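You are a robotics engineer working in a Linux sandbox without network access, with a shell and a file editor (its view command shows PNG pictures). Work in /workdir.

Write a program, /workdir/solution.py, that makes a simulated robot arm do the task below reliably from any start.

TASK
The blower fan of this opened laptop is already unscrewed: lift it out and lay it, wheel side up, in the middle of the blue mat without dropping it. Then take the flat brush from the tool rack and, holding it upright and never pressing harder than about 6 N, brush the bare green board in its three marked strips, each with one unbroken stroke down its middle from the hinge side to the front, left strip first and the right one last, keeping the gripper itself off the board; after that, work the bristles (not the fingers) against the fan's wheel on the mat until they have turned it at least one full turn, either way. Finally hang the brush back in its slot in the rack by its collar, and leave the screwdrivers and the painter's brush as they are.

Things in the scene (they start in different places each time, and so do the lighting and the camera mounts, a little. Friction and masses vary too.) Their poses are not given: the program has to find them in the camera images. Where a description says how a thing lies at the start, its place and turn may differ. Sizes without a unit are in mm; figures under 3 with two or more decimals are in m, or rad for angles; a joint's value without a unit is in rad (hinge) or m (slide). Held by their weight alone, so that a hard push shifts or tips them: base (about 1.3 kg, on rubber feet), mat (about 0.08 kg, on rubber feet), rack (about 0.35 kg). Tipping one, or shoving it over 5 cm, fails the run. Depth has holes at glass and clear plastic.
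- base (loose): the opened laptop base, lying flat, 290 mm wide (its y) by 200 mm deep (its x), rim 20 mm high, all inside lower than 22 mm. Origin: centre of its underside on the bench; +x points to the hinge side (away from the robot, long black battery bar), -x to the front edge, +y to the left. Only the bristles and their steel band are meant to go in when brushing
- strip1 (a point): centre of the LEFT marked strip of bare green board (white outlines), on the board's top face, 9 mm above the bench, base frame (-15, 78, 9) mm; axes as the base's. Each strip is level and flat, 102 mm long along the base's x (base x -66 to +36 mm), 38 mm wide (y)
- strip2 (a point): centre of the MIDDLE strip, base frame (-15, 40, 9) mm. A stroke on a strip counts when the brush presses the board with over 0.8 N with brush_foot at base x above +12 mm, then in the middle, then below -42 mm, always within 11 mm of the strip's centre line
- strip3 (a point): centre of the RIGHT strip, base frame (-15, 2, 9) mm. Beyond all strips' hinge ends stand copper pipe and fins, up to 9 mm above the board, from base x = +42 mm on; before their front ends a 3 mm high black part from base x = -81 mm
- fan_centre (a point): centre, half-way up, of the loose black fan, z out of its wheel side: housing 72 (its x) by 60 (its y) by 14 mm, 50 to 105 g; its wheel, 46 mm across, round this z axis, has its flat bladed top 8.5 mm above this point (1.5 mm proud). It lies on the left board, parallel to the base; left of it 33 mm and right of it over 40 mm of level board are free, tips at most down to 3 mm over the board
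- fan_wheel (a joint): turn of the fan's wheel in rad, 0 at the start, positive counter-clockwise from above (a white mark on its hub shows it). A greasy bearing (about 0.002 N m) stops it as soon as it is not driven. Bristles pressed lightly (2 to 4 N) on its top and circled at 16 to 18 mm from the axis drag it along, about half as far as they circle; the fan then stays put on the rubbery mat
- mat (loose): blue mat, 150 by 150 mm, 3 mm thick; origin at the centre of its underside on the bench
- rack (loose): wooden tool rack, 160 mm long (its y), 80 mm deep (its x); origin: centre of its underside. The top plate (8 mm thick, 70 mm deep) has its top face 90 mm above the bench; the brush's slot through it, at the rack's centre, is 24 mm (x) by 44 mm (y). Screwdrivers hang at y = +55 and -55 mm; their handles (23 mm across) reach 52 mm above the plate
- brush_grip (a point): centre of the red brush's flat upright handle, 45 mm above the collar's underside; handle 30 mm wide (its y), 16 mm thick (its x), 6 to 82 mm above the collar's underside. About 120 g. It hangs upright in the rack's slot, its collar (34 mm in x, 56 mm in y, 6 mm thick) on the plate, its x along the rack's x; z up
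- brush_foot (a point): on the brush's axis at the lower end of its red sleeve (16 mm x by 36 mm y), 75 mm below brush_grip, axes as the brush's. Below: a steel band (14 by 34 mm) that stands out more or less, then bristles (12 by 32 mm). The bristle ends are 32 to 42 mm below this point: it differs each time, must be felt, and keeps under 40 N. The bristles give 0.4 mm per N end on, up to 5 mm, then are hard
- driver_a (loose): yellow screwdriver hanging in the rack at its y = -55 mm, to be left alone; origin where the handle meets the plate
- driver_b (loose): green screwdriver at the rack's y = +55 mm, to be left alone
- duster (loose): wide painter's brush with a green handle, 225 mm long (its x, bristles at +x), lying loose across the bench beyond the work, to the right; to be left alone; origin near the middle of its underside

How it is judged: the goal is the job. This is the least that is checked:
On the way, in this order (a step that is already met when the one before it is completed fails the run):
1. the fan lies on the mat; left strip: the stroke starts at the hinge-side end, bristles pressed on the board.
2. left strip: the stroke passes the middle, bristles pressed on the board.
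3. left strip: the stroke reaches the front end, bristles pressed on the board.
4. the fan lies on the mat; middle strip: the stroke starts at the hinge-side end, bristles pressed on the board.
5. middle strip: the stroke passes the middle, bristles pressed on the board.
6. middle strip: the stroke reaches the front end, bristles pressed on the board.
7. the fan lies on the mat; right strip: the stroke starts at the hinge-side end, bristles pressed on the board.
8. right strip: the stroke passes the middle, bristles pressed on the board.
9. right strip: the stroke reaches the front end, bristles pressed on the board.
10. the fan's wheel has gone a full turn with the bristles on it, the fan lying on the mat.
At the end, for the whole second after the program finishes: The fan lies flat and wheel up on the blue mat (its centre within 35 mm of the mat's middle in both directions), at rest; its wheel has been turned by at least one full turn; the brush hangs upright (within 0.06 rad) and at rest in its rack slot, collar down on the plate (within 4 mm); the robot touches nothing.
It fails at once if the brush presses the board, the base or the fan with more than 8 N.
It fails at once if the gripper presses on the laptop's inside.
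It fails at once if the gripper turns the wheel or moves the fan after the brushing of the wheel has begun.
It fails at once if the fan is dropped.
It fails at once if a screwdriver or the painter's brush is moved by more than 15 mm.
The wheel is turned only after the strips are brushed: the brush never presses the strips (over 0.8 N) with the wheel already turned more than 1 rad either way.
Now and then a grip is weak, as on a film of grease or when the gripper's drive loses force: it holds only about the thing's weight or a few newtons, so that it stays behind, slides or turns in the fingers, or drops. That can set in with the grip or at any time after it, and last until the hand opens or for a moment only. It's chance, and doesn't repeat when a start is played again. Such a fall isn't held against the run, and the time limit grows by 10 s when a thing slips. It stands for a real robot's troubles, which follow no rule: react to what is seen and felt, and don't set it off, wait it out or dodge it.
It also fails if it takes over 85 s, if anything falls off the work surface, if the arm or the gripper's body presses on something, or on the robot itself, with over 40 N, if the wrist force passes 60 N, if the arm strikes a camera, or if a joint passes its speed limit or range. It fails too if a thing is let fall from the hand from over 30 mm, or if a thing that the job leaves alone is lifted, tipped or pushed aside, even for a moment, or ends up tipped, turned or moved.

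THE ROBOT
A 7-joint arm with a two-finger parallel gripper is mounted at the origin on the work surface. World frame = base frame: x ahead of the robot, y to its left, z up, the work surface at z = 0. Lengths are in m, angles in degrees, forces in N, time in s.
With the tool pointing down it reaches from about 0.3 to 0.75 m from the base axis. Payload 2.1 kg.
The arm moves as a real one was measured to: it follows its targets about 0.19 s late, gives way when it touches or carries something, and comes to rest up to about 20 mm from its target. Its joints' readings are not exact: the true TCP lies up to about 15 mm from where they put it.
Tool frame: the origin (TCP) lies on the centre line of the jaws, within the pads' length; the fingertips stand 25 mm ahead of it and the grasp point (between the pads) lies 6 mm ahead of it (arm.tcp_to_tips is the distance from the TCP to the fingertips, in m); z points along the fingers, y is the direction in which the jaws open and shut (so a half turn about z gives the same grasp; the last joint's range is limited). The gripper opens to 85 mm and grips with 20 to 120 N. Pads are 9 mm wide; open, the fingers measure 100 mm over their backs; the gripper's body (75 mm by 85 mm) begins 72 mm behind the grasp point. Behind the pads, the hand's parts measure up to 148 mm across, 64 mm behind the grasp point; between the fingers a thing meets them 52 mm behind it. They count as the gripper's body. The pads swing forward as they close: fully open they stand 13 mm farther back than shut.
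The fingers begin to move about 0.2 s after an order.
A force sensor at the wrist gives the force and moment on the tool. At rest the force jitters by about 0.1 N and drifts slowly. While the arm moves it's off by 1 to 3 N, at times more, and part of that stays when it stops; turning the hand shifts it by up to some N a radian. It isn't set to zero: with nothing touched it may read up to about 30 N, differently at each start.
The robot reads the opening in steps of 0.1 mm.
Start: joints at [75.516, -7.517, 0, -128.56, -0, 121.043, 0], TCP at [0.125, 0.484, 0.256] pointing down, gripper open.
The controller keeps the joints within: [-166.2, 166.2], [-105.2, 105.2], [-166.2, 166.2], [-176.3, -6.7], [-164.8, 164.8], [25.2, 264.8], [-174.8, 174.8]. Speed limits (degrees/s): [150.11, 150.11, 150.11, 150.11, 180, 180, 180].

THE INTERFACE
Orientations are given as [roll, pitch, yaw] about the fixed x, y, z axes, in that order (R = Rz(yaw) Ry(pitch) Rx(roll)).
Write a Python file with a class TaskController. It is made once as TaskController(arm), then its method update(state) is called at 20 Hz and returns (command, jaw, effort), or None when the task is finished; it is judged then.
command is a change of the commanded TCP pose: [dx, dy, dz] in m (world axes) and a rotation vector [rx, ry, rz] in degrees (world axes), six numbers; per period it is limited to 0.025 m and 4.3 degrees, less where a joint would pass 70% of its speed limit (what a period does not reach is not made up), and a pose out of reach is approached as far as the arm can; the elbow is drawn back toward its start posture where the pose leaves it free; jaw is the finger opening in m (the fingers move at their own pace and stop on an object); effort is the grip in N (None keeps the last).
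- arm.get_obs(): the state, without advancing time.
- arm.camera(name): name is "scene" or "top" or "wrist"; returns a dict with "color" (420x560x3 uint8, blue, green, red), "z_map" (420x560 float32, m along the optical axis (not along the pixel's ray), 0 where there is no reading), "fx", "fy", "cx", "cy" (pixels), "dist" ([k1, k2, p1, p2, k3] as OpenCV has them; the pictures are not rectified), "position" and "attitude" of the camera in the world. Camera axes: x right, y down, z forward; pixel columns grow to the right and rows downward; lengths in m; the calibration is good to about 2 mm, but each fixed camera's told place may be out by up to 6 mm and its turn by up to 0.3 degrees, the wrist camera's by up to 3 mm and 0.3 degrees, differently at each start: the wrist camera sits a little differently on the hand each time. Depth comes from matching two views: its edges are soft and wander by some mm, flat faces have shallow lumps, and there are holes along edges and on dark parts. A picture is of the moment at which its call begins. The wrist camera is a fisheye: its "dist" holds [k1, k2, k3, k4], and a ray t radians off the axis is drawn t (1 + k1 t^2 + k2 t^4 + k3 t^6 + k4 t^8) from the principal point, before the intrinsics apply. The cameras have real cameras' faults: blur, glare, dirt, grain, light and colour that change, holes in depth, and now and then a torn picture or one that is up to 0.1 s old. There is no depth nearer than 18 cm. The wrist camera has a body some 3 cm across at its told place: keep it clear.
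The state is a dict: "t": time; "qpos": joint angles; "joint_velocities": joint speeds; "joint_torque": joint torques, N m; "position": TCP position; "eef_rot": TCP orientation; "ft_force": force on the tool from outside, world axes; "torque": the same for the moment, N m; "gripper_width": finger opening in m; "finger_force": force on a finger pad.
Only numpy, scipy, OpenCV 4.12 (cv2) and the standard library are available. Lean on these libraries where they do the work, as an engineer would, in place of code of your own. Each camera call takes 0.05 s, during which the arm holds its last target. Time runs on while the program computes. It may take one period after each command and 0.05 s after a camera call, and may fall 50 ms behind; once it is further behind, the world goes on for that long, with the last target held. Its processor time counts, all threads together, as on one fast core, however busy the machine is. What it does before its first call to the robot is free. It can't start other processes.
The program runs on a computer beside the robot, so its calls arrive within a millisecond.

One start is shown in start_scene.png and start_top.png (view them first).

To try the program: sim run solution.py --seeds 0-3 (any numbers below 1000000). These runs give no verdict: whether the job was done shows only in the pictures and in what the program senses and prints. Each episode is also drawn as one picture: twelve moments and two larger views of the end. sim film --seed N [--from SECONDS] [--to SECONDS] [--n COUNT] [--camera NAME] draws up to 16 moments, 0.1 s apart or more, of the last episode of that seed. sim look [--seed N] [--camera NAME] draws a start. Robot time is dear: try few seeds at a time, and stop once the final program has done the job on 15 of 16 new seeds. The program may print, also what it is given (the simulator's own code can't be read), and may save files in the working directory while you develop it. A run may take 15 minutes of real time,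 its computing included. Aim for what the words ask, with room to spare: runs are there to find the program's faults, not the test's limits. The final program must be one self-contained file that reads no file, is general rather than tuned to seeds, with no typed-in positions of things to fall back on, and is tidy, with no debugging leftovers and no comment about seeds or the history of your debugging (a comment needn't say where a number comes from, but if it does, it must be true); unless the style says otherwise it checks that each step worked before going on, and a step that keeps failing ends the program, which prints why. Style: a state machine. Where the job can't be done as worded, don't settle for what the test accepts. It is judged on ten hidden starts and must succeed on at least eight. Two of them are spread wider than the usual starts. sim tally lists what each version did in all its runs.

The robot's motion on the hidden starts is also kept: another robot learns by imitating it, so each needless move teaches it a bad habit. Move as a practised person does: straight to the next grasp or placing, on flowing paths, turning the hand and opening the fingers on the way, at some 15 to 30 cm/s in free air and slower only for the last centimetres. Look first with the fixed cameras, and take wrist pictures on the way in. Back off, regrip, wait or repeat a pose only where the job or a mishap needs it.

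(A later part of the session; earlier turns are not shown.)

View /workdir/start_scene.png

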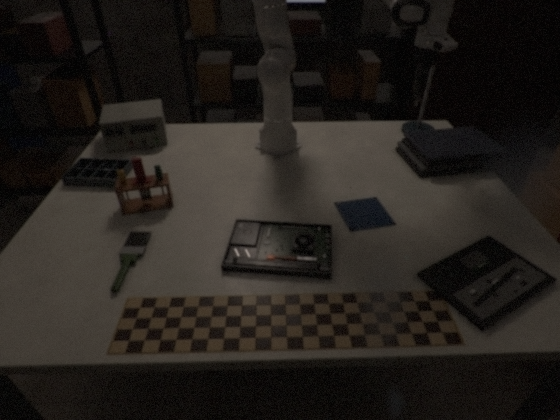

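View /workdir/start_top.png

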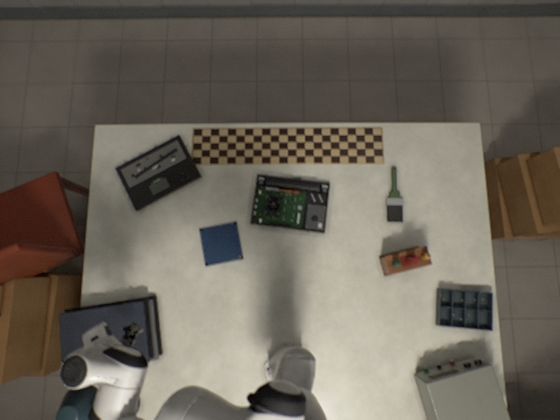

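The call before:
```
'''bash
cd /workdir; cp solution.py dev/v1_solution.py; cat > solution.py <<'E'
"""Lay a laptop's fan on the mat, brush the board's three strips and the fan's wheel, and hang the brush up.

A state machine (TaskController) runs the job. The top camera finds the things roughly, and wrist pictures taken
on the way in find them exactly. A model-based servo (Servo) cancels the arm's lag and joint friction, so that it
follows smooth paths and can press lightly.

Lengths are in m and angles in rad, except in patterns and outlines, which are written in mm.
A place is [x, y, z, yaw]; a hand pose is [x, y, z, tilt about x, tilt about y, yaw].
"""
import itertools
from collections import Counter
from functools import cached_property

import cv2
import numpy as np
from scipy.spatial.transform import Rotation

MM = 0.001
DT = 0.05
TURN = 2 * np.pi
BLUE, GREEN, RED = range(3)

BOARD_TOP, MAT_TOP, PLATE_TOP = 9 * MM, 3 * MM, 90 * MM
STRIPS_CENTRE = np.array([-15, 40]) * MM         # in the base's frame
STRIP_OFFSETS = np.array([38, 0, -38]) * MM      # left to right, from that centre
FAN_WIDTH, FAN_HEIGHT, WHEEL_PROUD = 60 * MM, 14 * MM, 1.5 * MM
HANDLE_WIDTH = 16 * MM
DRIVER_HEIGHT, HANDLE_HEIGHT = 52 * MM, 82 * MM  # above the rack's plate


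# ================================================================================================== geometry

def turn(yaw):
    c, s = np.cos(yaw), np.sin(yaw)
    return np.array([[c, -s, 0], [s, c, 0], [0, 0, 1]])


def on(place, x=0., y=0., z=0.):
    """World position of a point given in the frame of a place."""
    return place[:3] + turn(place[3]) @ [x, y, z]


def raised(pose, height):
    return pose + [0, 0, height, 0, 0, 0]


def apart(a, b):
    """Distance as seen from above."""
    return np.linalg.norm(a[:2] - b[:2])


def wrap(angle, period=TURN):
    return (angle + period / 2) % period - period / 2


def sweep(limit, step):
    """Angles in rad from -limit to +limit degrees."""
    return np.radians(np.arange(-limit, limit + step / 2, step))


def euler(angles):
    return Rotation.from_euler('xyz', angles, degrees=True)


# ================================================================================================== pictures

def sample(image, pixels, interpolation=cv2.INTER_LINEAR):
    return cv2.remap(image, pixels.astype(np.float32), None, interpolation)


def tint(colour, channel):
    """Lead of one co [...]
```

        for box in BRUSH_BOXES:
            corners = picture.pixels(to_world(box * MM, values))
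            cv2.fillConvexPoly(shape, cv2.convexHull(np.int32(corners * 16)), 1, shift=4)
        pixels = picture.pixels(to_world(points, values))
        inward = np.diff(sample(shape, pixels[:, :1] + [[-2], [2]] * normals_of(pixels)[:, None]))
        rim = np.abs(inward[:, 0]) > 0.9
        if not rim.any():
            return values, 0.
        values, share = fit_lines(lambda v: picture.pixels(to_world(points[rim], v)),
                                  lambda scan: np.gradient(sample(picture.redness, scan), axis=1) * inward[rim] / 0.012,
                                  values, spread, [reach])
    return values, share


def find_hanging_brush(picture, slot):
    """Place of the brush as it hangs in the slot, or None."""
    values, share = fit_brush(picture, BRUSH_POINTS, lambda points, v: points @ turn(v[2]).T + [v[0], v[1], slot[2]],
                              slot[[0, 1, 3]], np.array([.01, .01, .1]), (8, 4, 3))
    return np.insert(values, 2, slot[2]) if share > 0.35 else None


# A hold is how the brush sits in the hand: its offsets along the hand's x and y, its slide toward the
# fingertips, its swing about the pads and its twist about its own axis.
SLIDE, SWING = 2, 3
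NEW_HOLD, SLIPPING_HOLD = np.array([.005, .003, .01, 1e-4, .02]), np.array([1e-5, 2e-5, .02, .2, 1e-4])
PADS_REACH, COLLAR_REACH = 14 * MM, 46 * MM  # from the TCP to where the pads bear, and to the brush's origin
BRUSH_TO_HAND = np.array([[0, 1, 0], [1, 0, 0], [0, 0, -1]])


def in_hand(points, hold):
    """Points of the brush in the hand's frame."""
    x, y, slide, swing, twist = hold
    upright = points @ turn(twist).T @ BRUSH_TO_HAND.T + [x, y, COLLAR_REACH - PADS_REACH + slide]
    return upright @ Rotation.from_rotvec([0, swing, 0]).as_matrix().T + [0, 0, PADS_REACH]


def find_hold(picture, guess, spread):
    """The hold, from the outline and the depth of the collar's end that faces the camera, or None."""
    def to_world(points, hold):
        return picture.from_hand(in_hand(points, hold))

    swings = (0, -.15, .15, -.3, .3) if spread[SWING] > 0.01 else (0,)
    for swing, slide in itertools.product(swings, (0, .02)):
        hold, share = fit_brush(picture, COLLAR_END, to_world, guess + [0, 0, slide, swing, 0], spread, (8, 4))
        face = to_world(COLLAR_FACE, hold)
        measured = sample(picture.frame['z_map'], picture.pixels(face), cv2.INTER_NEAREST)
        if (measured > 0).mean() > 0.5:
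            hold[SLIDE] += np.median((measured - picture.depths(face))[measured > 0])
            hold, share = fit_brush(picture, COLLAR_END, to_world, hold, spread * [1, 1, 1e-3, 1, 1], (6, 3))
        inside, outside = np.median(sample(picture.redness, picture.pixels(to_world(COLLAR_LIP, hold))), 1)
        if share > 0.45 and inside - outside > 0.08 and abs(hold[SWING]) < 0.6 and -0.02 < hold[SLIDE] < 0.06:
            return hold
    return None


def agreed(sightings, tolerance=2.5 * MM):
    """Median of the latest sightings that agree with another one, which sheds stale and torn pictures."""
    recent = np.array(sightings[-3:])
    if len(recent) < 2:
        return None
    partners = (np.linalg.norm(recent[:, None, :3] - recent[None, :, :3], axis=2) < tolerance).sum(1)
    return np.median(recent[partners > 1], 0) if partners.max() > 1 else None


class Wheel:
    """Keeps count of the wheel's turn from glimpses of its mark and from how far the brush has circled."""

    DRAG = 0.42  # the wheel's turn per turn of the brush, taken low; it only settles whole turns between glimpses

    def __init__(self):
        self.mark, self.turned, self.circled, self.circled_at_glimpse = None, 0., 0., 0.

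    def glimpse(self, mark):
        if self.mark is not None:
            expected = self.DRAG * (self.circled - self.circled_at_glimpse)
            self.turned += expected + wrap(mark - self.mark - expected)
        self.mark, self.circled_at_glimpse = mark, self.circled

    def forecast(self, circled):
        """The turn to be expected once the brush has circled so far."""
        ratio = self.turned / max(self.circled_at_glimpse, 1)
        return self.turned + 0.9 * ratio * (circled - self.circled_at_glimpse)


# ================================================================================================== servo

LINKS = [(0, .333, 0), (0, 0, -1), (0, .316, 1), (.0825, 0, 1), (-.0825, .384, -1), (0, 0, 1), (.088, 0, 1)]
FLANGE, TCP = 0.097, 0.2734
# The arm's own springs, dampers, friction and pull on the elbow, rounded from fits to logged motion.
JOINT_STIFFNESS = np.diag([27, 28, 38, 25, 29, 23, 8.])
JOINT_DAMPING = np.diag([3.3, 6.3, 3.3, 5.3, 2.5, 1.6, .5])
HAND_STIFFNESS = np.diag([395.] * 3 + [15.7] * 3)
HAND_DAMPING = np.diag([36.] * 3 + [2.2] * 3)
JOINT_FRICTION = np.array([.75, 1.18, .72, .95, .67, .84, .45])
ELBOW_RETURN = 0.64


def arm_model(joints):
    """The TCP's Jacobian and the joint-space inertia, damping and stiffness."""
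    frame, origins, axes = np.eye(4), [], []
    for (a, d, twist), angle in zip(LINKS, joints):
        c, s, straight = np.cos(angle), np.sin(angle), 1 - abs(twist)
        frame = frame @ np.array([[c, -s, 0, a], [s * straight, c * straight, -twist, -d * twist],
                                  [s * twist, c * twist, straight, d * straight], [0, 0, 0, 1]])
        origins.append(frame[:3, 3])
        axes.append(frame[:3, 2])
    origins, axes = np.array(origins), np.array(axes)

    def jacobian(point):
        return np.vstack([np.cross(axes, point - origins).T, axes.T])

    inertia = np.diag([.25, .35, .2, .2, .12, .08, .03])
    for count, mass, point in ((3, 4.6, origins[2]), (4, 1.7, (origins[3] + origins[4]) / 2), (5, 3.5, origins[4]),
                               (7, 1.8, origins[6] + 0.125 * axes[6])):
        lever = jacobian(point)[:3, :count]
        inertia[:count, :count] += mass * lever.T @ lever
    flange = jacobian(origins[6] + FLANGE * axes[6])
    return (jacobian(origins[6] + TCP * axes[6]), inertia, JOINT_DAMPING + flange.T @ HAND_DAMPING @ flange,
            JOINT_STIFFNESS + flange.T @ HAND_STIFFNESS @ flange)


def attitude(pose):
    return Rotation.from_rotvec([pose[3], pose[4], 0]) * Rotation.from_euler('xyz', [np.pi, 0, pose[5]])


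def hand_pose(state, near_yaw):
    yaw = near_yaw + wrap(np.radians(state['eef_rot'][2]) - near_yaw)
    tilt = (euler(state['eef_rot']) * attitude([0, 0, 0, 0, 0, yaw]).inv()).as_rotvec()
    return np.r_[state['position'], tilt[:2], yaw + tilt[2]]


class Servo:
    """Moves the hand smoothly to a goal pose, or to the goal's x and y while pressing down with a set force.

    A lead point runs straight to the goal; a moving average of its trail is the path, which rounds corners
    and eases starts and stops. The command is the path, plus the deflection that the arm's springs need in
    order to follow it, plus feedback.
    """

    SMOOTHING = np.convolve(np.ones(5), np.ones(4)) / 20
    LAG = 0.35  # from the lead point to the hand
    TURN_RATE = 1.0
    GAIN, INTEGRAL_GAIN, UNSTICK_GAIN, FORCE_GAIN = 0.35, 2.5, 1.5, 1.2
    OFFSET_LIMIT = np.repeat([0.02, 0.06], 3)
    BRISTLE_DRAG, BRISTLE_LEVER = 0.45, np.array([0, 0, -0.113])

    def __init__(self, state):
        self.time = state['t'] - DT
        self.pose = hand_pose(state, 0.)
        self.goal, self.lead, self.sent = self.pose.copy(), self.pose.copy(), self.pose.copy()
        self.speed = 0.1
        self.trail = np.tile(self.pose, (len(self.SMOOTHING), 1))
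        self.path = np.tile(self.pose, (5, 1))  # newest first; the hand should now be between the last two
        self.offset, self.error = np.zeros(6), np.zeros(6)
        self.pressure, self.extra_push = None, 0.

    def lead_arrived(self):
        return np.abs(self.goal - self.lead).max() < 1e-6

    def pace(self, axes=3):
        """The hand's present speed, or with axes=2 its sideways part."""
        return np.linalg.norm(self.path[4, :axes] - self.path[3, :axes]) / DT

    def press(self, force):
        """Stop at the present height, and from there press down with a force, or (None) just stay."""
        self.trail[:, 2] = self.path[:, 2] = self.lead[2] = self.goal[2] = self.pose[2]
        self.pressure, self.extra_push = force, 0.

    def advance(self):
        if self.pressure is not None:
            self.goal[2] = self.lead[2]
        gap = self.goal - self.lead
        periods = max(np.linalg.norm(gap[:3]) / self.speed, np.abs(gap[3:]).max() / self.TURN_RATE) / DT
        self.lead = self.lead + gap / max(periods, 1)
        self.trail = np.vstack([self.lead, self.trail[:-1]])
        self.path = np.vstack([self.SMOOTHING @ self.trail, self.path[:-1]])

    def pressing_wrench(self, force, velocity):
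        self.extra_push += self.FORCE_GAIN * DT * (self.pressure - force - 3 * max(force - 5, 0))
        self.extra_push = np.clip(self.extra_push, -8, 4)
        drag = self.BRISTLE_DRAG * self.pressure * np.r_[velocity[:2], 0] / (np.hypot(*velocity[:2]) + 0.005)
        return np.r_[drag - [0, 0, self.pressure + self.extra_push], np.cross(self.BRISTLE_LEVER, drag)]

    def command(self, state, force):
        for _ in range(np.clip(round((state['t'] - self.time) / DT), 1, 2)):
            self.advance()
        self.time, self.pose = state['t'], hand_pose(state, self.pose[5])
        path, joints = self.path, np.radians(state['qpos'])
        velocity = (path[0] - path[2]) / (2 * DT)
        acceleration = (path[0] - 2 * path[1] + path[2]) / DT ** 2
        error = 0.6 * path[3] + 0.4 * path[4] - self.pose
        coming_error, self.error = error + 2 * (error - self.error), error.copy()

        jacobian, inertia, damping, stiffness = arm_model(joints)
        inverse = np.linalg.pinv(jacobian)
        rates = inverse @ velocity - ELBOW_RETURN * joints[2] * (np.eye(7) - inverse @ jacobian)[:, 2]
        torque = 0.9 * inertia @ inverse @ acceleration + damping @ rates
        if self.pressure is not None:
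            error[2] = coming_error[2] = 0
            torque += jacobian.T @ self.pressing_wrench(force, velocity)
        torque += 0.9 * JOINT_FRICTION * np.tanh((rates + self.UNSTICK_GAIN * inverse @ coming_error) / 0.008)
        self.offset += self.INTEGRAL_GAIN * DT * np.clip(error, -0.01, 0.01) / (1 + self.pace() / 0.1)
        self.offset = np.clip(self.offset, -self.OFFSET_LIMIT, self.OFFSET_LIMIT)
        target = path[1] + jacobian @ np.linalg.solve(stiffness, torque) + self.GAIN * coming_error + self.offset

        # The robot drops whatever passes its limits per period, so stay within them.
        change = target - self.sent
        excess = max(np.linalg.norm(change[:3]) / 0.0245, np.linalg.norm(change[3:]) / 0.073,
                     np.abs(inverse @ change).max() / 0.085, 1)
        before, self.sent = self.sent, self.sent + change / excess
        return np.r_[(self.sent - before)[:3], (attitude(self.sent) * attitude(before).inv()).as_rotvec(degrees=True)]


# ================================================================================================== the job

FREE, NEAR, CLOSE, CREEP = 0.24, 0.10, 0.07, 0.013   # speeds
OPEN, FAN_OPENING, BRUSH_OPENING = 85 * MM, 76 * MM, 50 * MM
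FAN_GRIP, BRUSH_GRIP = 50, 80
TIPS_ON_FAN = 20.5 * MM                              # TCP to fingertips with the jaws shut on the fan
FAN_BITE = 8 * MM                                    # how far the fingertips reach below the fan's top
BRUSH_LENGTHS = np.array([60, 74]) * MM              # collar to bristle ends: least and most, with a margin
BRISTLE_GIVE = 0.4 * MM                              # per N
STROKE_START, STROKE_END = 41 * MM, -44 * MM         # from a strip's centre
STROKE_SPEED, STROKE_FORCE = 0.05, 3.4
CIRCLE_RADIUS, CIRCLE_TIME, CIRCLE_FORCE = 17.5 * MM, 2.2, 3.0
WHEEL_AIM, WHEEL_ENOUGH, MOST_CIRCLES = 1.15 * TURN, 1.07 * TURN, 6
NEAR_HAND, NEAR_BRUSH = 0.185, 0.225                 # wrist camera depths within which lie the hand and a held brush
ATTEMPTS = 4


class Failure(Exception):
    """A step that cannot be made to work."""


class Dropped(Exception):
    """The thing in the hand has left the fingers."""


class TaskController:
    """Each state is a generator that yields once per period and returns the next state, or None at the end."""

    def __init__(self, arm):
        cv2.setNumThreads(1)
        self.arm = arm
        self.state = self.servo = self.mount = None
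        self.jaw, self.grip = OPEN, FAN_GRIP
        self.load = None  # width of the thing in the hand
        self.forces, self.zero_force = [], 0.
        self.strips = self.fan = self.mat = self.slot = None
        self.lean, self.board_lean, self.mat_lean, self.rack_lean = np.zeros((4, 2))
        self.fan_tilt, self.fan_bite = np.zeros(2), FAN_BITE
        self.quarter_turn = None  # of the hand against the brush's axes, so that the jaws shut on its flat sides
        self.hold, self.loose, self.brush_lengths = np.zeros(5), False, BRUSH_LENGTHS
        self.strips_done, self.wheel, self.wheel_done = 0, Wheel(), False
        self.setbacks = Counter()
        self.step = self.look_over_bench
        self.job = self.run()

    def update(self, state):
        self.state = state
        self.servo = self.servo or Servo(state)
        self.servo.pose = hand_pose(state, self.servo.pose[5])
        self.forces.append(state['ft_force'][2])
        if self.load == HANDLE_WIDTH and state['finger_force'] < 0.4 * BRUSH_GRIP:
            self.loose = True
        try:
            if self.load and not self.holds(self.load):
                self.job.throw(Dropped())
            else:
                next(self.job)
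        except StopIteration:
            return None
        return self.servo.command(self.arm.get_obs(), self.force()), self.jaw, self.grip

    def run(self):
        try:
            while self.step is not None:
                try:
                    self.step = yield from self.step()
                except Dropped:
                    self.step = self.after_drop()
        except Failure as failure:
            self.report(f'stopped in {self.step.__name__}: {failure}')

    def report(self, text):
        print(f'{self.state["t"]:5.1f} s  {text}')

    def retry(self, step, reason):
        self.setbacks[reason] += 1
        if self.setbacks[reason] >= ATTEMPTS:
            raise Failure(f'{reason} ({ATTEMPTS} times)')
        self.report(f'{reason}; going on with {step.__name__}')
        return step

    def after_drop(self):
        load, self.load = self.load, None
        self.servo.press(None)
        if load == FAN_WIDTH:
            return self.retry(self.look_for_fan, 'the fan slipped from the fingers')
        if apart(self.servo.pose, self.slot) > 0.02:
            raise Failure('the brush has fallen away from the rack, where it cannot be gripped upright')
        self.jaw = BRUSH_OPENING
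        return self.retry(self.check_brush if self.wheel_done else self.reach_brush, 'the brush stayed in the rack')

    def next_brushing(self):
        if self.strips_done < len(STRIP_OFFSETS):
            return self.brush_strip
        return self.hang_brush if self.wheel_done else self.turn_wheel

    # ---------------------------------------------------------------------------------------------- senses

    def force(self, periods=1):
        """Upward force on the tool, averaged over the last periods."""
        return np.mean(self.forces[-periods:]) - self.zero_force

    def holds(self, width):
        return abs(self.state['gripper_width'] - width) < 7 * MM

    def look(self):
        near = NEAR_BRUSH if self.load == HANDLE_WIDTH else NEAR_HAND
        return WristPicture(self.arm.camera('wrist'), self.mount, near)

    def learn_hold(self):
        """Measure how a freshly gripped brush sits in the hand; False if it is not where it should be."""
        for _ in range(3):
            hold = find_hold(self.look(), np.zeros(5), NEW_HOLD)
            if hold is not None:
                self.hold = hold
                return abs(hold[SLIDE]) < 5 * MM
        return False

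    def watch_hold(self, picture):
        """If this picture and a second one show that the brush has moved, note where to and that it is loose."""
        def moved(hold):
            change = np.zeros(5) if hold is None else np.abs(hold - self.hold)
            return change[SLIDE] > 2.5 * MM or change[SWING] > 0.04

        if moved(find_hold(picture, self.hold, SLIPPING_HOLD)):
            hold = find_hold(self.look(), self.hold, SLIPPING_HOLD)
            if moved(hold):
                self.hold, self.loose = hold, True

    # ---------------------------------------------------------------------------------------------- poses

    def upright(self, position, yaw):
        return np.r_[position, self.lean, yaw]

    def brush_at(self, collar, yaw):
        """Hand pose that holds the brush upright with the underside of its collar at a point."""
        axes = turn(yaw) @ np.diag([1, -1, -1])
        tilt = -self.hold[SWING] * axes[:, 1]
        reach = Rotation.from_rotvec(tilt).apply(axes @ in_hand(np.zeros(3), self.hold))
        return np.r_[collar - reach, self.lean + tilt[:2], yaw]

    def bristles_at(self, spot, height, yaw):
        """Hand pose with the bristle ends at least a height above a spot."""
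        return self.brush_at(spot + [0, 0, self.brush_lengths[1] + height], yaw)

    def over_rack(self):
        """Lowest safe height of the TCP above the rack and its tools."""
        if self.load == HANDLE_WIDTH:
            return self.bristles_at(self.slot[:3], DRIVER_HEIGHT + 0.02, 0)[2]
        return self.slot[2] + HANDLE_HEIGHT + self.arm.tcp_to_tips + 0.025

    # ---------------------------------------------------------------------------------------------- moves

    def aim(self, pose, speed=FREE):
        self.servo.goal, self.servo.speed = np.array(pose), speed

    def move(self, pose, speed=FREE):
        """Head for a pose; the next move follows on without a stop."""
        self.aim(pose, speed)
        while not self.servo.lead_arrived():
            yield

    def rise_to(self, height, speed=NEAR):
        yield from self.move(raised(self.servo.lead, max(height - self.servo.lead[2], 0)), speed)

    def travel(self, pose):
        """Go straight to a pose, but over the rack and its tools if they are in the way."""
        line = np.linspace(self.servo.lead, pose, 41)
        local = np.abs((line[:, :3] - self.slot[:3]) @ turn(self.slot[3]))
        close = np.flatnonzero(np.hypot(local[:, 0], np.maximum(local[:, 1] - 0.06, 0)) < 0.1)
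        shortfall = np.maximum(self.over_rack() - line[:, 2], 0)
        if (shortfall[close] > 2 * MM).any():
            for index in close[[0, -1]]:
                yield from self.move(raised(line[index], shortfall[index]))
        yield from self.move(pose)

    def wait(self, seconds):
        yield from range(round(seconds / DT))

    def wait_for(self, condition, seconds):
        for _ in self.wait(seconds):
            if condition():
                return True
            yield
        return False

    def settle(self, tolerance):
        yield from self.wait_for(lambda: np.linalg.norm((self.servo.goal - self.servo.pose)[:3]) < tolerance, 1.5)

    def grasp(self, width, grip):
        """Shut the jaws, the last millimetres slowly, as the pads swing forward and would press the thing down."""
        self.grip = grip
        for gap in (3, 3, 1.5, 0, -1.5, -3, -4.5):
            self.jaw = width + gap * MM
            yield
        self.jaw = 0.
        firm = yield from self.wait_for(lambda: self.state['finger_force'] > 0.6 * grip, 0.7)
        self.load, self.loose = width if firm and self.holds(width) else None, False
        return self.load is not None

    def release(self, width, opening):
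        self.load, self.jaw = None, opening
        yield from self.wait_for(lambda: self.state['gripper_width'] > width + 4 * MM, 1.)

    def home_in(self, find, place, hover, speed, patience):
        """Sink toward hover(place) while taking pictures of a thing; its place once they agree, or None.

        A picture may be stale, so only those count that are taken while the hand hardly moves sideways.
        """
        sightings = []
        self.aim(hover(place), speed)
        yield from self.wait_for(lambda: self.servo.pace(2) < 0.12, 0.6)
        for _ in range(patience):
            steady = self.servo.pace(2) < 0.04
            picture = self.look()
            self.lean = picture.lean
            yield
            sighting = find(picture, place)
            if sighting is not None and steady:
                sightings.append(sighting)
            found = agreed(sightings)
            place = next(best for best in (found, sighting, place) if best is not None)
            self.aim(hover(place), speed)
            if found is not None and self.servo.lead[2] < self.servo.goal[2] + 0.15 * speed:
                return found
            yield from self.wait(0.1)
        return None

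    def feel_down(self, pose, slack, threshold, speed=CLOSE):
        """Sink to just above a pose, then creep on until something is touched; False if nothing is within slack.

        The force reading is rough while the arm is quick, so it takes more to be believed then, or above the pose.
        """
        servo, lowest = self.servo, pose[2] - slack
        self.aim(raised(pose, 4 * MM), speed)
        while servo.path[-1, 2] > lowest + 0.1 * MM:
            if servo.lead_arrived():
                self.aim(raised(pose, -slack), CREEP)
            early = servo.pose[2] > pose[2] + 2 * MM
            if self.force(4) < 0.4 or early and self.force() < 2.5 or servo.pace() > 1.3 * speed:
                self.zero_force = np.median(self.forces[-20:-3])
            margin = 2.5 if early or servo.pace() > 3 * CREEP else 0
            if min(self.force(2), self.force()) > threshold + margin and servo.pace(2) < 0.04:
                servo.press(None)
                return True
            yield
        return False

    def touch_down(self, spot, yaw, force):
        """Set the bristles on a spot, which tells how long they are, and start pressing; False if that fails."""
        self.zero_force = np.median(self.forces[-20:])
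        for _ in range(2):
            expected = self.bristles_at(spot, 0, yaw)
            if not (yield from self.feel_down(expected, np.ptp(self.brush_lengths) + 8 * MM, 1.2)):
                break
            self.servo.press(2.4)
            if (yield from self.wait_for(lambda: self.force(3) > 1.5, 0.7)):
                surplus = self.servo.pose[2] - expected[2] + BRISTLE_GIVE * self.force(3)
                if abs(surplus) > 3 * MM:
                    self.watch_hold(self.look())
                if not self.loose:
                    length = np.clip(self.brush_lengths[1] + surplus, *BRUSH_LENGTHS)
                    self.brush_lengths = length + np.array([-1, 1]) * MM
                self.servo.pressure = force
                return True
            self.servo.press(None)
            self.watch_hold(self.look())
        return False

    def lift_off(self, height):
        self.servo.press(None)
        self.forces = [self.zero_force] * 8
        yield from self.rise_to(self.servo.pose[2] + height)

    def pressing(self, periods=itertools.count()):
        """Counts the periods of a stroke; looks at the brush when the hand sinks, and ends if it comes loose."""
        level = self.servo.pose[2]
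        while not self.loose:
            yield
            if self.servo.pose[2] < level - 4 * MM:
                level = self.servo.pose[2]
                self.watch_hold(self.look())

    # ---------------------------------------------------------------------------------------------- states

    def look_over_bench(self):
        frame = self.arm.camera('wrist')
        self.mount = Mount(frame, self.state)
        self.mount.refine(WristPicture(frame, self.mount, NEAR_HAND))
        frames = [self.arm.camera('top') for _ in range(3)]
        merged = {key: np.median([frame[key] for frame in frames], 0).astype(np.float32) for key in ('color', 'z_map')}
        found = survey(Picture({**frames[0], **merged}))
        yield
        for name, (_, score) in found.items():
            if score < 0.4:
                return self.retry(self.look_over_bench, f'the top camera cannot find the {name}')
        base, self.mat, self.slot = (found[name][0] for name in ('base', 'mat', 'rack'))
        self.strips = np.r_[on(base, *STRIPS_CENTRE), base[3]]
        self.quarter_turn = np.copysign(np.pi / 2, self.slot[1])
        return self.reach_fan

    def reach_fan(self):
        def left_board(strips):
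            return np.r_[on(strips, 0, STRIP_OFFSETS[0] / 2, FAN_HEIGHT), strips[3]]

        def find(picture, _):
            strips = find_strips(picture, self.strips, 0.03)
            fan = None if strips is None else find_fan(picture, left_board(strips), 0.025)
            self.mount.refine(picture)
            return None if fan is None else np.r_[fan, strips]

        guess = left_board(self.strips)
        yield from self.travel(self.upright(on(guess, z=0.17), guess[3]))
        found = yield from self.home_in(find, guess, lambda fan: self.upright(on(fan, z=0.055), fan[3]), NEAR, 12)
        if found is None:
            return self.retry(self.reach_fan, 'the wrist camera cannot make out the board and the fan')
        self.strips, self.board_lean = found[4:], self.lean
        self.fan = np.r_[found[:2], self.strips[2] + FAN_HEIGHT, found[3]]
        self.mat[2] = self.strips[2] - BOARD_TOP + MAT_TOP
        return self.take_fan

    def take_fan(self):
        yaw = self.servo.goal[5] + wrap(self.fan[3] - self.servo.goal[5], np.pi)
        reach = Rotation.from_rotvec([*self.fan_tilt, 0]).apply([0, 0, TIPS_ON_FAN - self.fan_bite])
        pose = np.r_[self.fan[:3] + reach, self.lean + self.fan_tilt, yaw]
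        self.jaw = FAN_OPENING
        yield from self.move(raised(pose, 0.012), NEAR)
        yield from self.move(pose, 0.04)
        yield from self.settle(2.5 * MM)
        if not (yield from self.grasp(FAN_WIDTH, FAN_GRIP)):
            yield from self.release(FAN_WIDTH, OPEN)
            return self.retry(self.look_for_fan, 'no firm grip on the fan')
        yield from self.rise_to(max(pose[2] + 0.02, self.mat[2] + 0.07), 0.12)
        return self.lay_fan

    def lay_fan(self):
        def above(mat, height):
            return self.upright(on(mat, z=FAN_HEIGHT + TIPS_ON_FAN - self.fan_bite + height), yaw)

        # The fan is laid within a quarter turn of the base's axes, as far as the hand holds it turned.
        yaw = np.clip(self.servo.goal[5], self.strips[3] - np.pi / 2, self.strips[3] + np.pi / 2)
        fan_yaw = self.fan[3] + yaw - self.servo.goal[5]
        yield from self.travel(above(self.mat, 0.06))
        mat = yield from self.home_in(find_mat, self.mat, lambda mat: above(mat, 0.02), CLOSE, 10)
        if mat is None:
            return self.retry(self.lay_fan, 'the wrist camera cannot make out the mat')
        self.mat, self.mat_lean = mat, self.lean
        self.zero_force = np.median(self.forces[-20:])
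        yield from self.feel_down(above(mat, 0.001), 0.009, 1.5)
        yield from self.release(FAN_WIDTH, OPEN)
        self.fan = np.r_[on(mat, z=FAN_HEIGHT), fan_yaw]
        return self.check_fan

    def check_fan(self):
        self.aim(raised(self.servo.lead, 0.12), 0.15)
        yield from self.wait_for(lambda: self.servo.pose[2] > self.fan[2] + 0.045, 2.)
        for _ in range(4):
            fan = find_fan(self.look(), self.fan, 0.025)
            if fan is not None and apart(fan, self.mat) < 0.02:
                self.fan = np.r_[fan[:2], self.fan[2], fan[3]]
                self.report(f'the fan lies wheel up, {apart(fan, self.mat) / MM:.0f} mm from the middle of the mat')
                return self.reach_brush
            yield
        return self.retry(self.look_for_fan, 'the fan is not seen in the middle of the mat')

    def look_for_fan(self):
        def above(fan, height):
            return self.upright(on(fan, z=height), yaw + wrap(fan[3] - yaw, np.pi))

        def find(picture, guess):
            fan = find_fan(picture, guess)
            footing = None if fan is None else find_fan_footing(picture, fan)
            return None if footing is None else np.r_[fan, footing[0], footing[1]]

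        self.jaw, bench, yaw = OPEN, self.mat[2] - MAT_TOP, self.servo.pose[5]
        around = self.servo.pose[:3].copy()
        yield from self.move(self.upright(np.r_[around[:2] + 0.02 * turn(yaw)[:2, 0], bench + 0.16], yaw), 0.16)
        yield from self.settle(0.01)
        fan = find_fallen_fan(self.look(), around, bench)
        if fan is None:
            return self.retry(self.look_for_fan, 'the fan is not seen lying wheel up')
        yield from self.travel(above(fan, 0.12))
        found = yield from self.home_in(find, fan, lambda fan: above(fan, 0.06), CLOSE, 10)
        if found is None:
            return self.retry(self.look_for_fan, 'the fan is not seen lying wheel up')
        self.fan, tilt, room = found[:4], found[4:6], found[6]
        self.fan_tilt, self.fan_bite = tilt * (np.linalg.norm(tilt) > 0.04), min(FAN_BITE, room - 3.5 * MM)
        if apart(self.fan, self.mat) < 0.015 and not self.fan_tilt.any():
            self.mat_lean = self.lean
            return self.check_fan
        if self.fan_bite < 3 * MM:
            raise Failure('there is no room for the fingers beside the fan')
        return self.take_fan

    def reach_brush(self):
        def above(brush, height):
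            return self.upright(on(brush, z=height), brush[3] + self.quarter_turn)

        def find(picture, _):
            slot = find_slot(picture, self.slot)
            brush = None if slot is None else find_hanging_brush(picture, slot)
            return None if brush is None else np.r_[brush, slot]

        self.jaw = BRUSH_OPENING
        if apart(self.servo.pose, self.slot) > 0.03:
            yield from self.travel(above(self.slot, 0.19))
        else:
            yield from self.rise_to(self.slot[2] + 0.13, 0.16)
        found = yield from self.home_in(find, self.slot, lambda brush: above(brush, 0.11), NEAR, 12)
        if found is None:
            return self.retry(self.reach_brush, 'the wrist camera cannot make out the brush in the rack')
        self.slot, self.rack_lean = found[4:], self.lean
        yield from self.move(above(found, COLLAR_REACH + 0.012), 0.12)
        self.jaw = HANDLE_WIDTH + 12 * MM
        yield from self.move(above(found, COLLAR_REACH), 0.05)
        return self.take_brush

    def take_brush(self):
        yield from self.settle(4 * MM)
        if not (yield from self.grasp(HANDLE_WIDTH, BRUSH_GRIP)):
            yield from self.release(HANDLE_WIDTH, BRUSH_OPENING)
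            return self.retry(self.reach_brush, 'no firm grip on the brush')
        self.hold, start = np.zeros(5), self.servo.pose[2]
        yield from self.rise_to(start + 0.02, 0.08)
        self.aim(raised(self.servo.lead, self.over_rack() - self.servo.lead[2]), 0.16)
        yield from self.wait_for(lambda: self.loose or self.servo.pose[2] > start + 0.012, 1.5)
        if not self.learn_hold():
            self.loose = True
        while not (self.loose or self.servo.lead_arrived()):
            yield
        if not self.loose:
            self.watch_hold(self.look())
        if self.loose:
            return self.retry(self.seat_brush, 'the brush slips as it is drawn out')
        return self.next_brushing()

    def brush_strip(self):
        def above_start(strips, height):
            return self.bristles_at(on(strips, STROKE_START, across), height, yaw)

        def find(picture, guess):
            self.watch_hold(picture)
            return find_strips(picture, guess, 0.01)

        across, yaw = STRIP_OFFSETS[self.strips_done], self.strips[3] + self.quarter_turn
        if self.servo.lead[2] > above_start(self.strips, 0.05)[2]:
            self.lean = self.board_lean
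            yield from self.travel(above_start(self.strips, 0.065))
            strips = yield from self.home_in(find, self.strips, lambda strips: above_start(strips, 0.015), CLOSE, 6)
            self.strips, self.board_lean = self.strips if strips is None else strips, self.lean
        else:
            yield from self.move(above_start(self.strips, 0.02), 0.18)
            self.watch_hold(self.look())
        if not (yield from self.touch_down(on(self.strips, STROKE_START, across), yaw, STROKE_FORCE)):
            yield from self.lift_off(0.02)
            return self.retry(self.brush_strip, 'the bristles do not bear on the board')
        end, felt = self.brush_at(on(self.strips, STROKE_END, across), yaw), []
        for _ in self.pressing():
            self.aim(end, STROKE_SPEED)
            yield
            if self.servo.pace(2) > 0.01:
                felt.append(self.force(5))
            if apart(self.servo.path[0], end) < 2 * MM:
                self.watch_hold(self.look())
                break
        if self.loose:
            return self.retry(self.regrip_brush, 'the brush is loose in the fingers')
        yield from self.lift_off(0.018)
        self.report(f'strip {self.strips_done + 1} brushed with {min(felt):.1f} to {max(felt):.1f} N')
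        if min(felt) < 0.9:
            return self.retry(self.brush_strip, 'the stroke was broken')
        self.strips_done += 1
        return self.next_brushing()

    def turn_wheel(self):
        """Circles start and end with the brush beyond the hub, where it hides least of it from the camera."""
        def rim(fan, angle):
            return on(fan, z=WHEEL_PROUD) + turn(yaw + angle)[:, 0] * CIRCLE_RADIUS

        def above(fan, height):
            return self.bristles_at(rim(fan, 0), height, yaw)

        def find(picture, guess):
            self.watch_hold(picture)
            fan = find_fan(picture, guess)
            mark = None if fan is None else find_mark(picture, fan)
            if mark is not None:
                wheel.glimpse(mark)
            return fan

        wheel, bearing = self.wheel, np.arctan2(self.fan[1], self.fan[0])
        yaw = np.clip(self.strips[3] + self.quarter_turn, bearing - 2.5, bearing + 2.5)
        yield from self.rise_to(above(self.fan, 0.03)[2], 0.15)
        self.lean = self.mat_lean
        yield from self.travel(above(self.fan, 0.06))
        fan = yield from self.home_in(find, self.fan, lambda fan: above(fan, 0.015), CLOSE, 6)
        self.fan = self.fan if fan is None else fan
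        self.brush_lengths = self.brush_lengths + np.array([-1.5, 1.5]) * MM
        if not (yield from self.touch_down(rim(self.fan, 0), yaw, CIRCLE_FORCE)):
            yield from self.lift_off(0.02)
            return self.retry(self.turn_wheel, 'the bristles do not bear on the wheel')

        start, before, circles, felt = self.state['t'], wheel.circled, MOST_CIRCLES, []
        glimpses = [whole + part for whole in range(MOST_CIRCLES) for part in (0.75, 1)] + [np.inf]
        for _ in self.pressing():
            led = (self.state['t'] - start) / CIRCLE_TIME
            done = np.clip(led - Servo.LAG / CIRCLE_TIME, 0, circles)
            wheel.circled = before + done * TURN
            if led > circles + 0.2 / CIRCLE_TIME:
                wheel.circled = before + circles * TURN
                break
            if done > glimpses[0]:
                glimpses.pop(0)
                find(self.look(), self.fan)
            if wheel.forecast(before + np.ceil(led) * TURN) > WHEEL_AIM:
                circles = min(circles, max(np.ceil(led), 1))
            self.aim(self.brush_at(rim(self.fan, min(led, circles) * TURN), yaw))
            felt.append(self.force(5))
            yield
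        if self.loose:
            return self.retry(self.regrip_brush, 'the brush is loose in the fingers')

        level = self.servo.pose[2]
        yield from self.lift_off(0.02)
        self.aim(above(self.fan, 0.1), 0.14)
        yield from self.wait_for(lambda: self.servo.pose[2] > level + 0.028, 1.5)
        for _ in range(3):
            find(self.look(), self.fan)
            if wheel.circled_at_glimpse == wheel.circled:
                break
            yield
        self.report(f'the wheel has made {wheel.turned / TURN:.2f} turns, pressed with up to {max(felt):.1f} N')
        if wheel.turned < WHEEL_ENOUGH:
            return self.retry(self.turn_wheel, 'the wheel was not seen to make a full turn')
        self.wheel_done = True
        return self.hang_brush

    def regrip_brush(self):
        """With the bristles bearing the brush, stand it upright, let go of it for a moment and grip it anew."""
        yield from self.move(self.servo.lead)
        yield from self.wait(Servo.LAG + 0.1)
        picture, yaw, length = self.look(), self.servo.goal[5], self.brush_lengths.mean()
        self.watch_hold(picture)
        ends = picture.from_hand(in_hand(np.array([0, 0, -length]), self.hold))
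        yield from self.move(self.brush_at(ends, yaw), 0.03)
        yield from self.wait_for(lambda: apart(self.servo.pose, self.servo.goal) < 2 * MM, 1.5)
        self.servo.press(None)
        for _ in range(ATTEMPTS):
            yield from self.release(HANDLE_WIDTH, HANDLE_WIDTH + 7 * MM)
            yield from self.move(self.upright(ends + [0, 0, length + COLLAR_REACH], yaw), 0.04)
            yield from self.settle(2 * MM)
            if (yield from self.grasp(HANDLE_WIDTH, BRUSH_GRIP)):
                self.learn_hold()
                self.brush_lengths = self.brush_lengths + np.array([-2, 2]) * MM
                yield from self.lift_off(0.02)
                return self.next_brushing()
        raise Failure('no firm grip on the standing brush')

    def hang_brush(self):
        def above(slot, height):
            return self.bristles_at(slot[:3], height, slot[3] + self.quarter_turn)

        def find(picture, guess):
            self.watch_hold(picture)
            return find_slot(picture, guess)

        self.lean = self.rack_lean
        for _ in self.travel(above(self.slot, DRIVER_HEIGHT + 0.02)):
            if apart(self.servo.lead, self.slot) < 0.2:
                break
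            yield
        self.watch_hold(self.look())
        yield from self.travel(above(self.slot, DRIVER_HEIGHT + 0.02))
        slot = yield from self.home_in(find, self.slot, lambda slot: above(slot, 0.012), 0.08, 6)
        self.slot = self.slot if slot is None else slot
        return self.seat_brush

    def seat_brush(self):
        rest = self.brush_at(self.slot[:3], self.slot[3] + self.quarter_turn)
        self.zero_force = np.median(self.forces[-20:])
        yield from self.feel_down(raised(rest, 0.002), 0.01, 1.5, 0.06)
        if self.servo.pose[2] > rest[2] + 6 * MM:
            self.watch_hold(self.look())
            rest = self.brush_at(self.slot[:3], rest[5])
        if self.servo.pose[2] > rest[2] + 6 * MM:
            yield from self.rise_to(self.over_rack())
            return self.retry(self.hang_brush, 'the brush catches on the slot')
        yield from self.release(HANDLE_WIDTH, BRUSH_OPENING)
        return self.check_brush if self.wheel_done else self.reach_brush

    def check_brush(self):
        yield from self.move(self.upright(on(self.slot, z=0.14), self.servo.goal[5]), 0.16)
        yield from self.settle(0.01)
        for _ in range(5):
            picture = self.look()
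            slot = find_slot(picture, self.slot)
            brush = None if slot is None else find_hanging_brush(picture, slot)
            if brush is not None and apart(brush, slot) < 7 * MM:
                self.report(f'done: the brush hangs {apart(brush, slot) / MM:.1f} mm from the middle of its slot')
                return None
            yield
        raise Failure('the brush is not seen hanging in its slot')
E
python3 - <<'E'
s=open('/workdir/solution.py').read()
s=s.replace("def pressing(self, periods=itertools.count()):","def pressing(self):")
s=s.replace("""        try:
            if self.load and not self.holds(self.load):
                self.job.throw(Dropped())
            else:
                next(self.job)""","""        try:
            if self.load and not self.holds(self.load):
                self.job.throw(Dropped())
            else:
                next(self.job)""")
s=s.replace("        yield from range(round(seconds / DT))\n","        for _ in range(round(seconds / DT)):\n            yield\n")
open('/workdir/solution.py','w').write(s)
E
cat > dev/wrap.py <<'E'
import pickle,time,os
exec(open('/workdir/solution.py').read())
np.set_printoptions(precision=4,suppress=True,linewidth=200)
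_C=TaskController; CUR=[]; SHOW=()
def note(*a):
    c=CUR[-1]; c.notes.append((c.state['t'],a))
    if a[0] in SHOW or (a[1] is None and a[0]!='find_mark'): print('   %.2f'%c.state['t'],*a)
def _w(n):
    f=globals()[n]
    def g(*a):
        r=f(*a); note(n,r); return r
    globals()[n]=g
for _n in 'survey find_mount_error find_strips find_fan find_fallen_fan find_fan_footing find_mark find_mat find_slot find_hanging_brush find_hold'.split(): _w(_n)
class Arm:
    def __init__(s,a,c): s.a=a; s.c=c; s.get_obs=a.get_obs; s.tcp_to_tips=a.tcp_to_tips
    def camera(s,n):
        st=s.a.get_obs(); f=s.a.camera(n); s.c.pics.append((n,st,f,getattr(s.c.step,'__name__',''))); return f
class TaskController(_C):
    def __init__(s,arm):
        s.pics=[]; s.notes=[]; CUR.append(s); _C.__init__(s,Arm(arm,s)); s.fn=None
    def meddle(s,r): return r
    def update(s,st):
        if s.fn is None:
            s.fn='/workdir/data/r_%d.pkl'%(time.time()*1000%1e9); print(s.fn); s.f=open(s.fn,'wb')
        r=_C.update(s,st); name=getattr(s.step,'__name__','end'); sv=s.servo
        pickle.dump(('log',dict(st,step=name,err=sv.error,sent=sv.sent.copy(),pose=sv.pose.copy(),zero=s.zero_force,press=sv.pressure,jaw=s.jaw)),s.f)
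        for p in s.pics:
            if s.f.tell()<62e6: pickle.dump(('pic',(p[0],p[1],dict(p[2],z_map=(p[2]['z_map']*2e4).astype(np.uint16)),p[3],s.mount.error.copy())),s.f)
        for p in s.notes: pickle.dump(('note',p),s.f)
        s.pics.clear(); s.notes.clear(); s.f.flush()
        return r and s.meddle(r)
E
cat > dev/t11.py <<'E'
from rd import *
import solution as S
for f in sorted(glob.glob('data/r_*.pkl')):
    o=load(f); pcs=[p for p in o['pic'] if p[0]=='wrist' and p[1]['gripper_width']>.0845 and p[1]['t']<5 and p[3] in('look_over_bench','reach_fan')]
    if len(pcs)<2: continue
    E=[S.find_mount_error(wp(o,p[:4]+(np.zeros(3),),.185),np.zeros(3)) for p in pcs]; G=np.array([e for e in E if e is not None])*1e3
    print(f[7:16],len(E)-len(G),np.median(G,0).round(1),'z',G[:,2].round(1),'xy dev',np.abs(G-np.median(G,0))[:,:2].max().round(1))
E
python3 dev/t11.py
```

```text
221056021 0 [-2.   1.7  0.8] z [ 2.3  0.2 -0.2  1.2  2.9 -0.5  1.9  0.4] xy dev 1.2
221217498 0 [-3.   0.8 -1.3] z [-0.1 -1.8 -0.8 -2.1 -0.9 -1.9 -1.6  6. ] xy dev 3.1
221217700 1 [ 0.   0.5 -3.1] z [-2.8 -3.3 -3.8 -3.4 -2.3 -3.1  5.5] xy dev 3.7
221217820 0 [-1.9 -1.6  0.1] z [ 0.4  0.4 -1.8 -1.3  0.4  0.3 -1.1 -0. ] xy dev 0.6
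221217838 0 [-0.8  0.6  0.4] z [ 2.   0.6  0.7 -0.4  0.3 -0.6  0.9 -1.3] xy dev 0.7
221249305 0 [ 1.3  1.2 -2.4] z [-0.9 -2.9 -3.  -2.8 -2.1 -3.3 -2.  -1.6] xy dev 0.5
221754855 1 [-2.5  0.8 -0.2] z [-0.1 -1.1 -2.2  5.9 -0.2] xy dev 2.6
221754988 0 [-1.9 -1.7 -0.2] z [ 0.4  0.1 -0.6 -0.5 -0.8  0.3] xy dev 0.3
221984201 0 [-0.7  0.5  0.7] z [ 2.  -5.8  0.7  0.5  1.1  0.6] xy dev 2.4
221984462 0 [-0.2  0.4 -3.6] z [-2.8 -3.4 -3.8 -3.4 -5.6 -3.8] xy dev 0.7
221984487 0 [ 1.4  1.1 -1.5] z [-0.9 -1.2 -2.7 -2.7 -1.5 -1.4] xy dev 0.5
221984504 0 [-1.   1.3  1.3] z [ 2.2  2.5  1.1  1.3  1.4 -0.1] xy dev 0.5
222099392 0 [-1.3 -0.3 -0.2] z [ 1.5 -0.1 -0.2 -0.3 -0.3 -3.9] xy dev 1.3
222101994 0 [-0.7  1.5  0.2] z [ 1.1  0.3  0.2 -0.4 -0.8  0.7] xy dev 0.5
222102067 1 [-1.5 -0.8 -0.4] z [ 0.9  0.4 -1.6 -0.9 -0.4] xy dev 0.4
222105124 0 [-2.6 -1.5 -2.4] z [-1.2 -1.5 -2.9 -2.  -3.8 -4.6] xy dev 0.7
```

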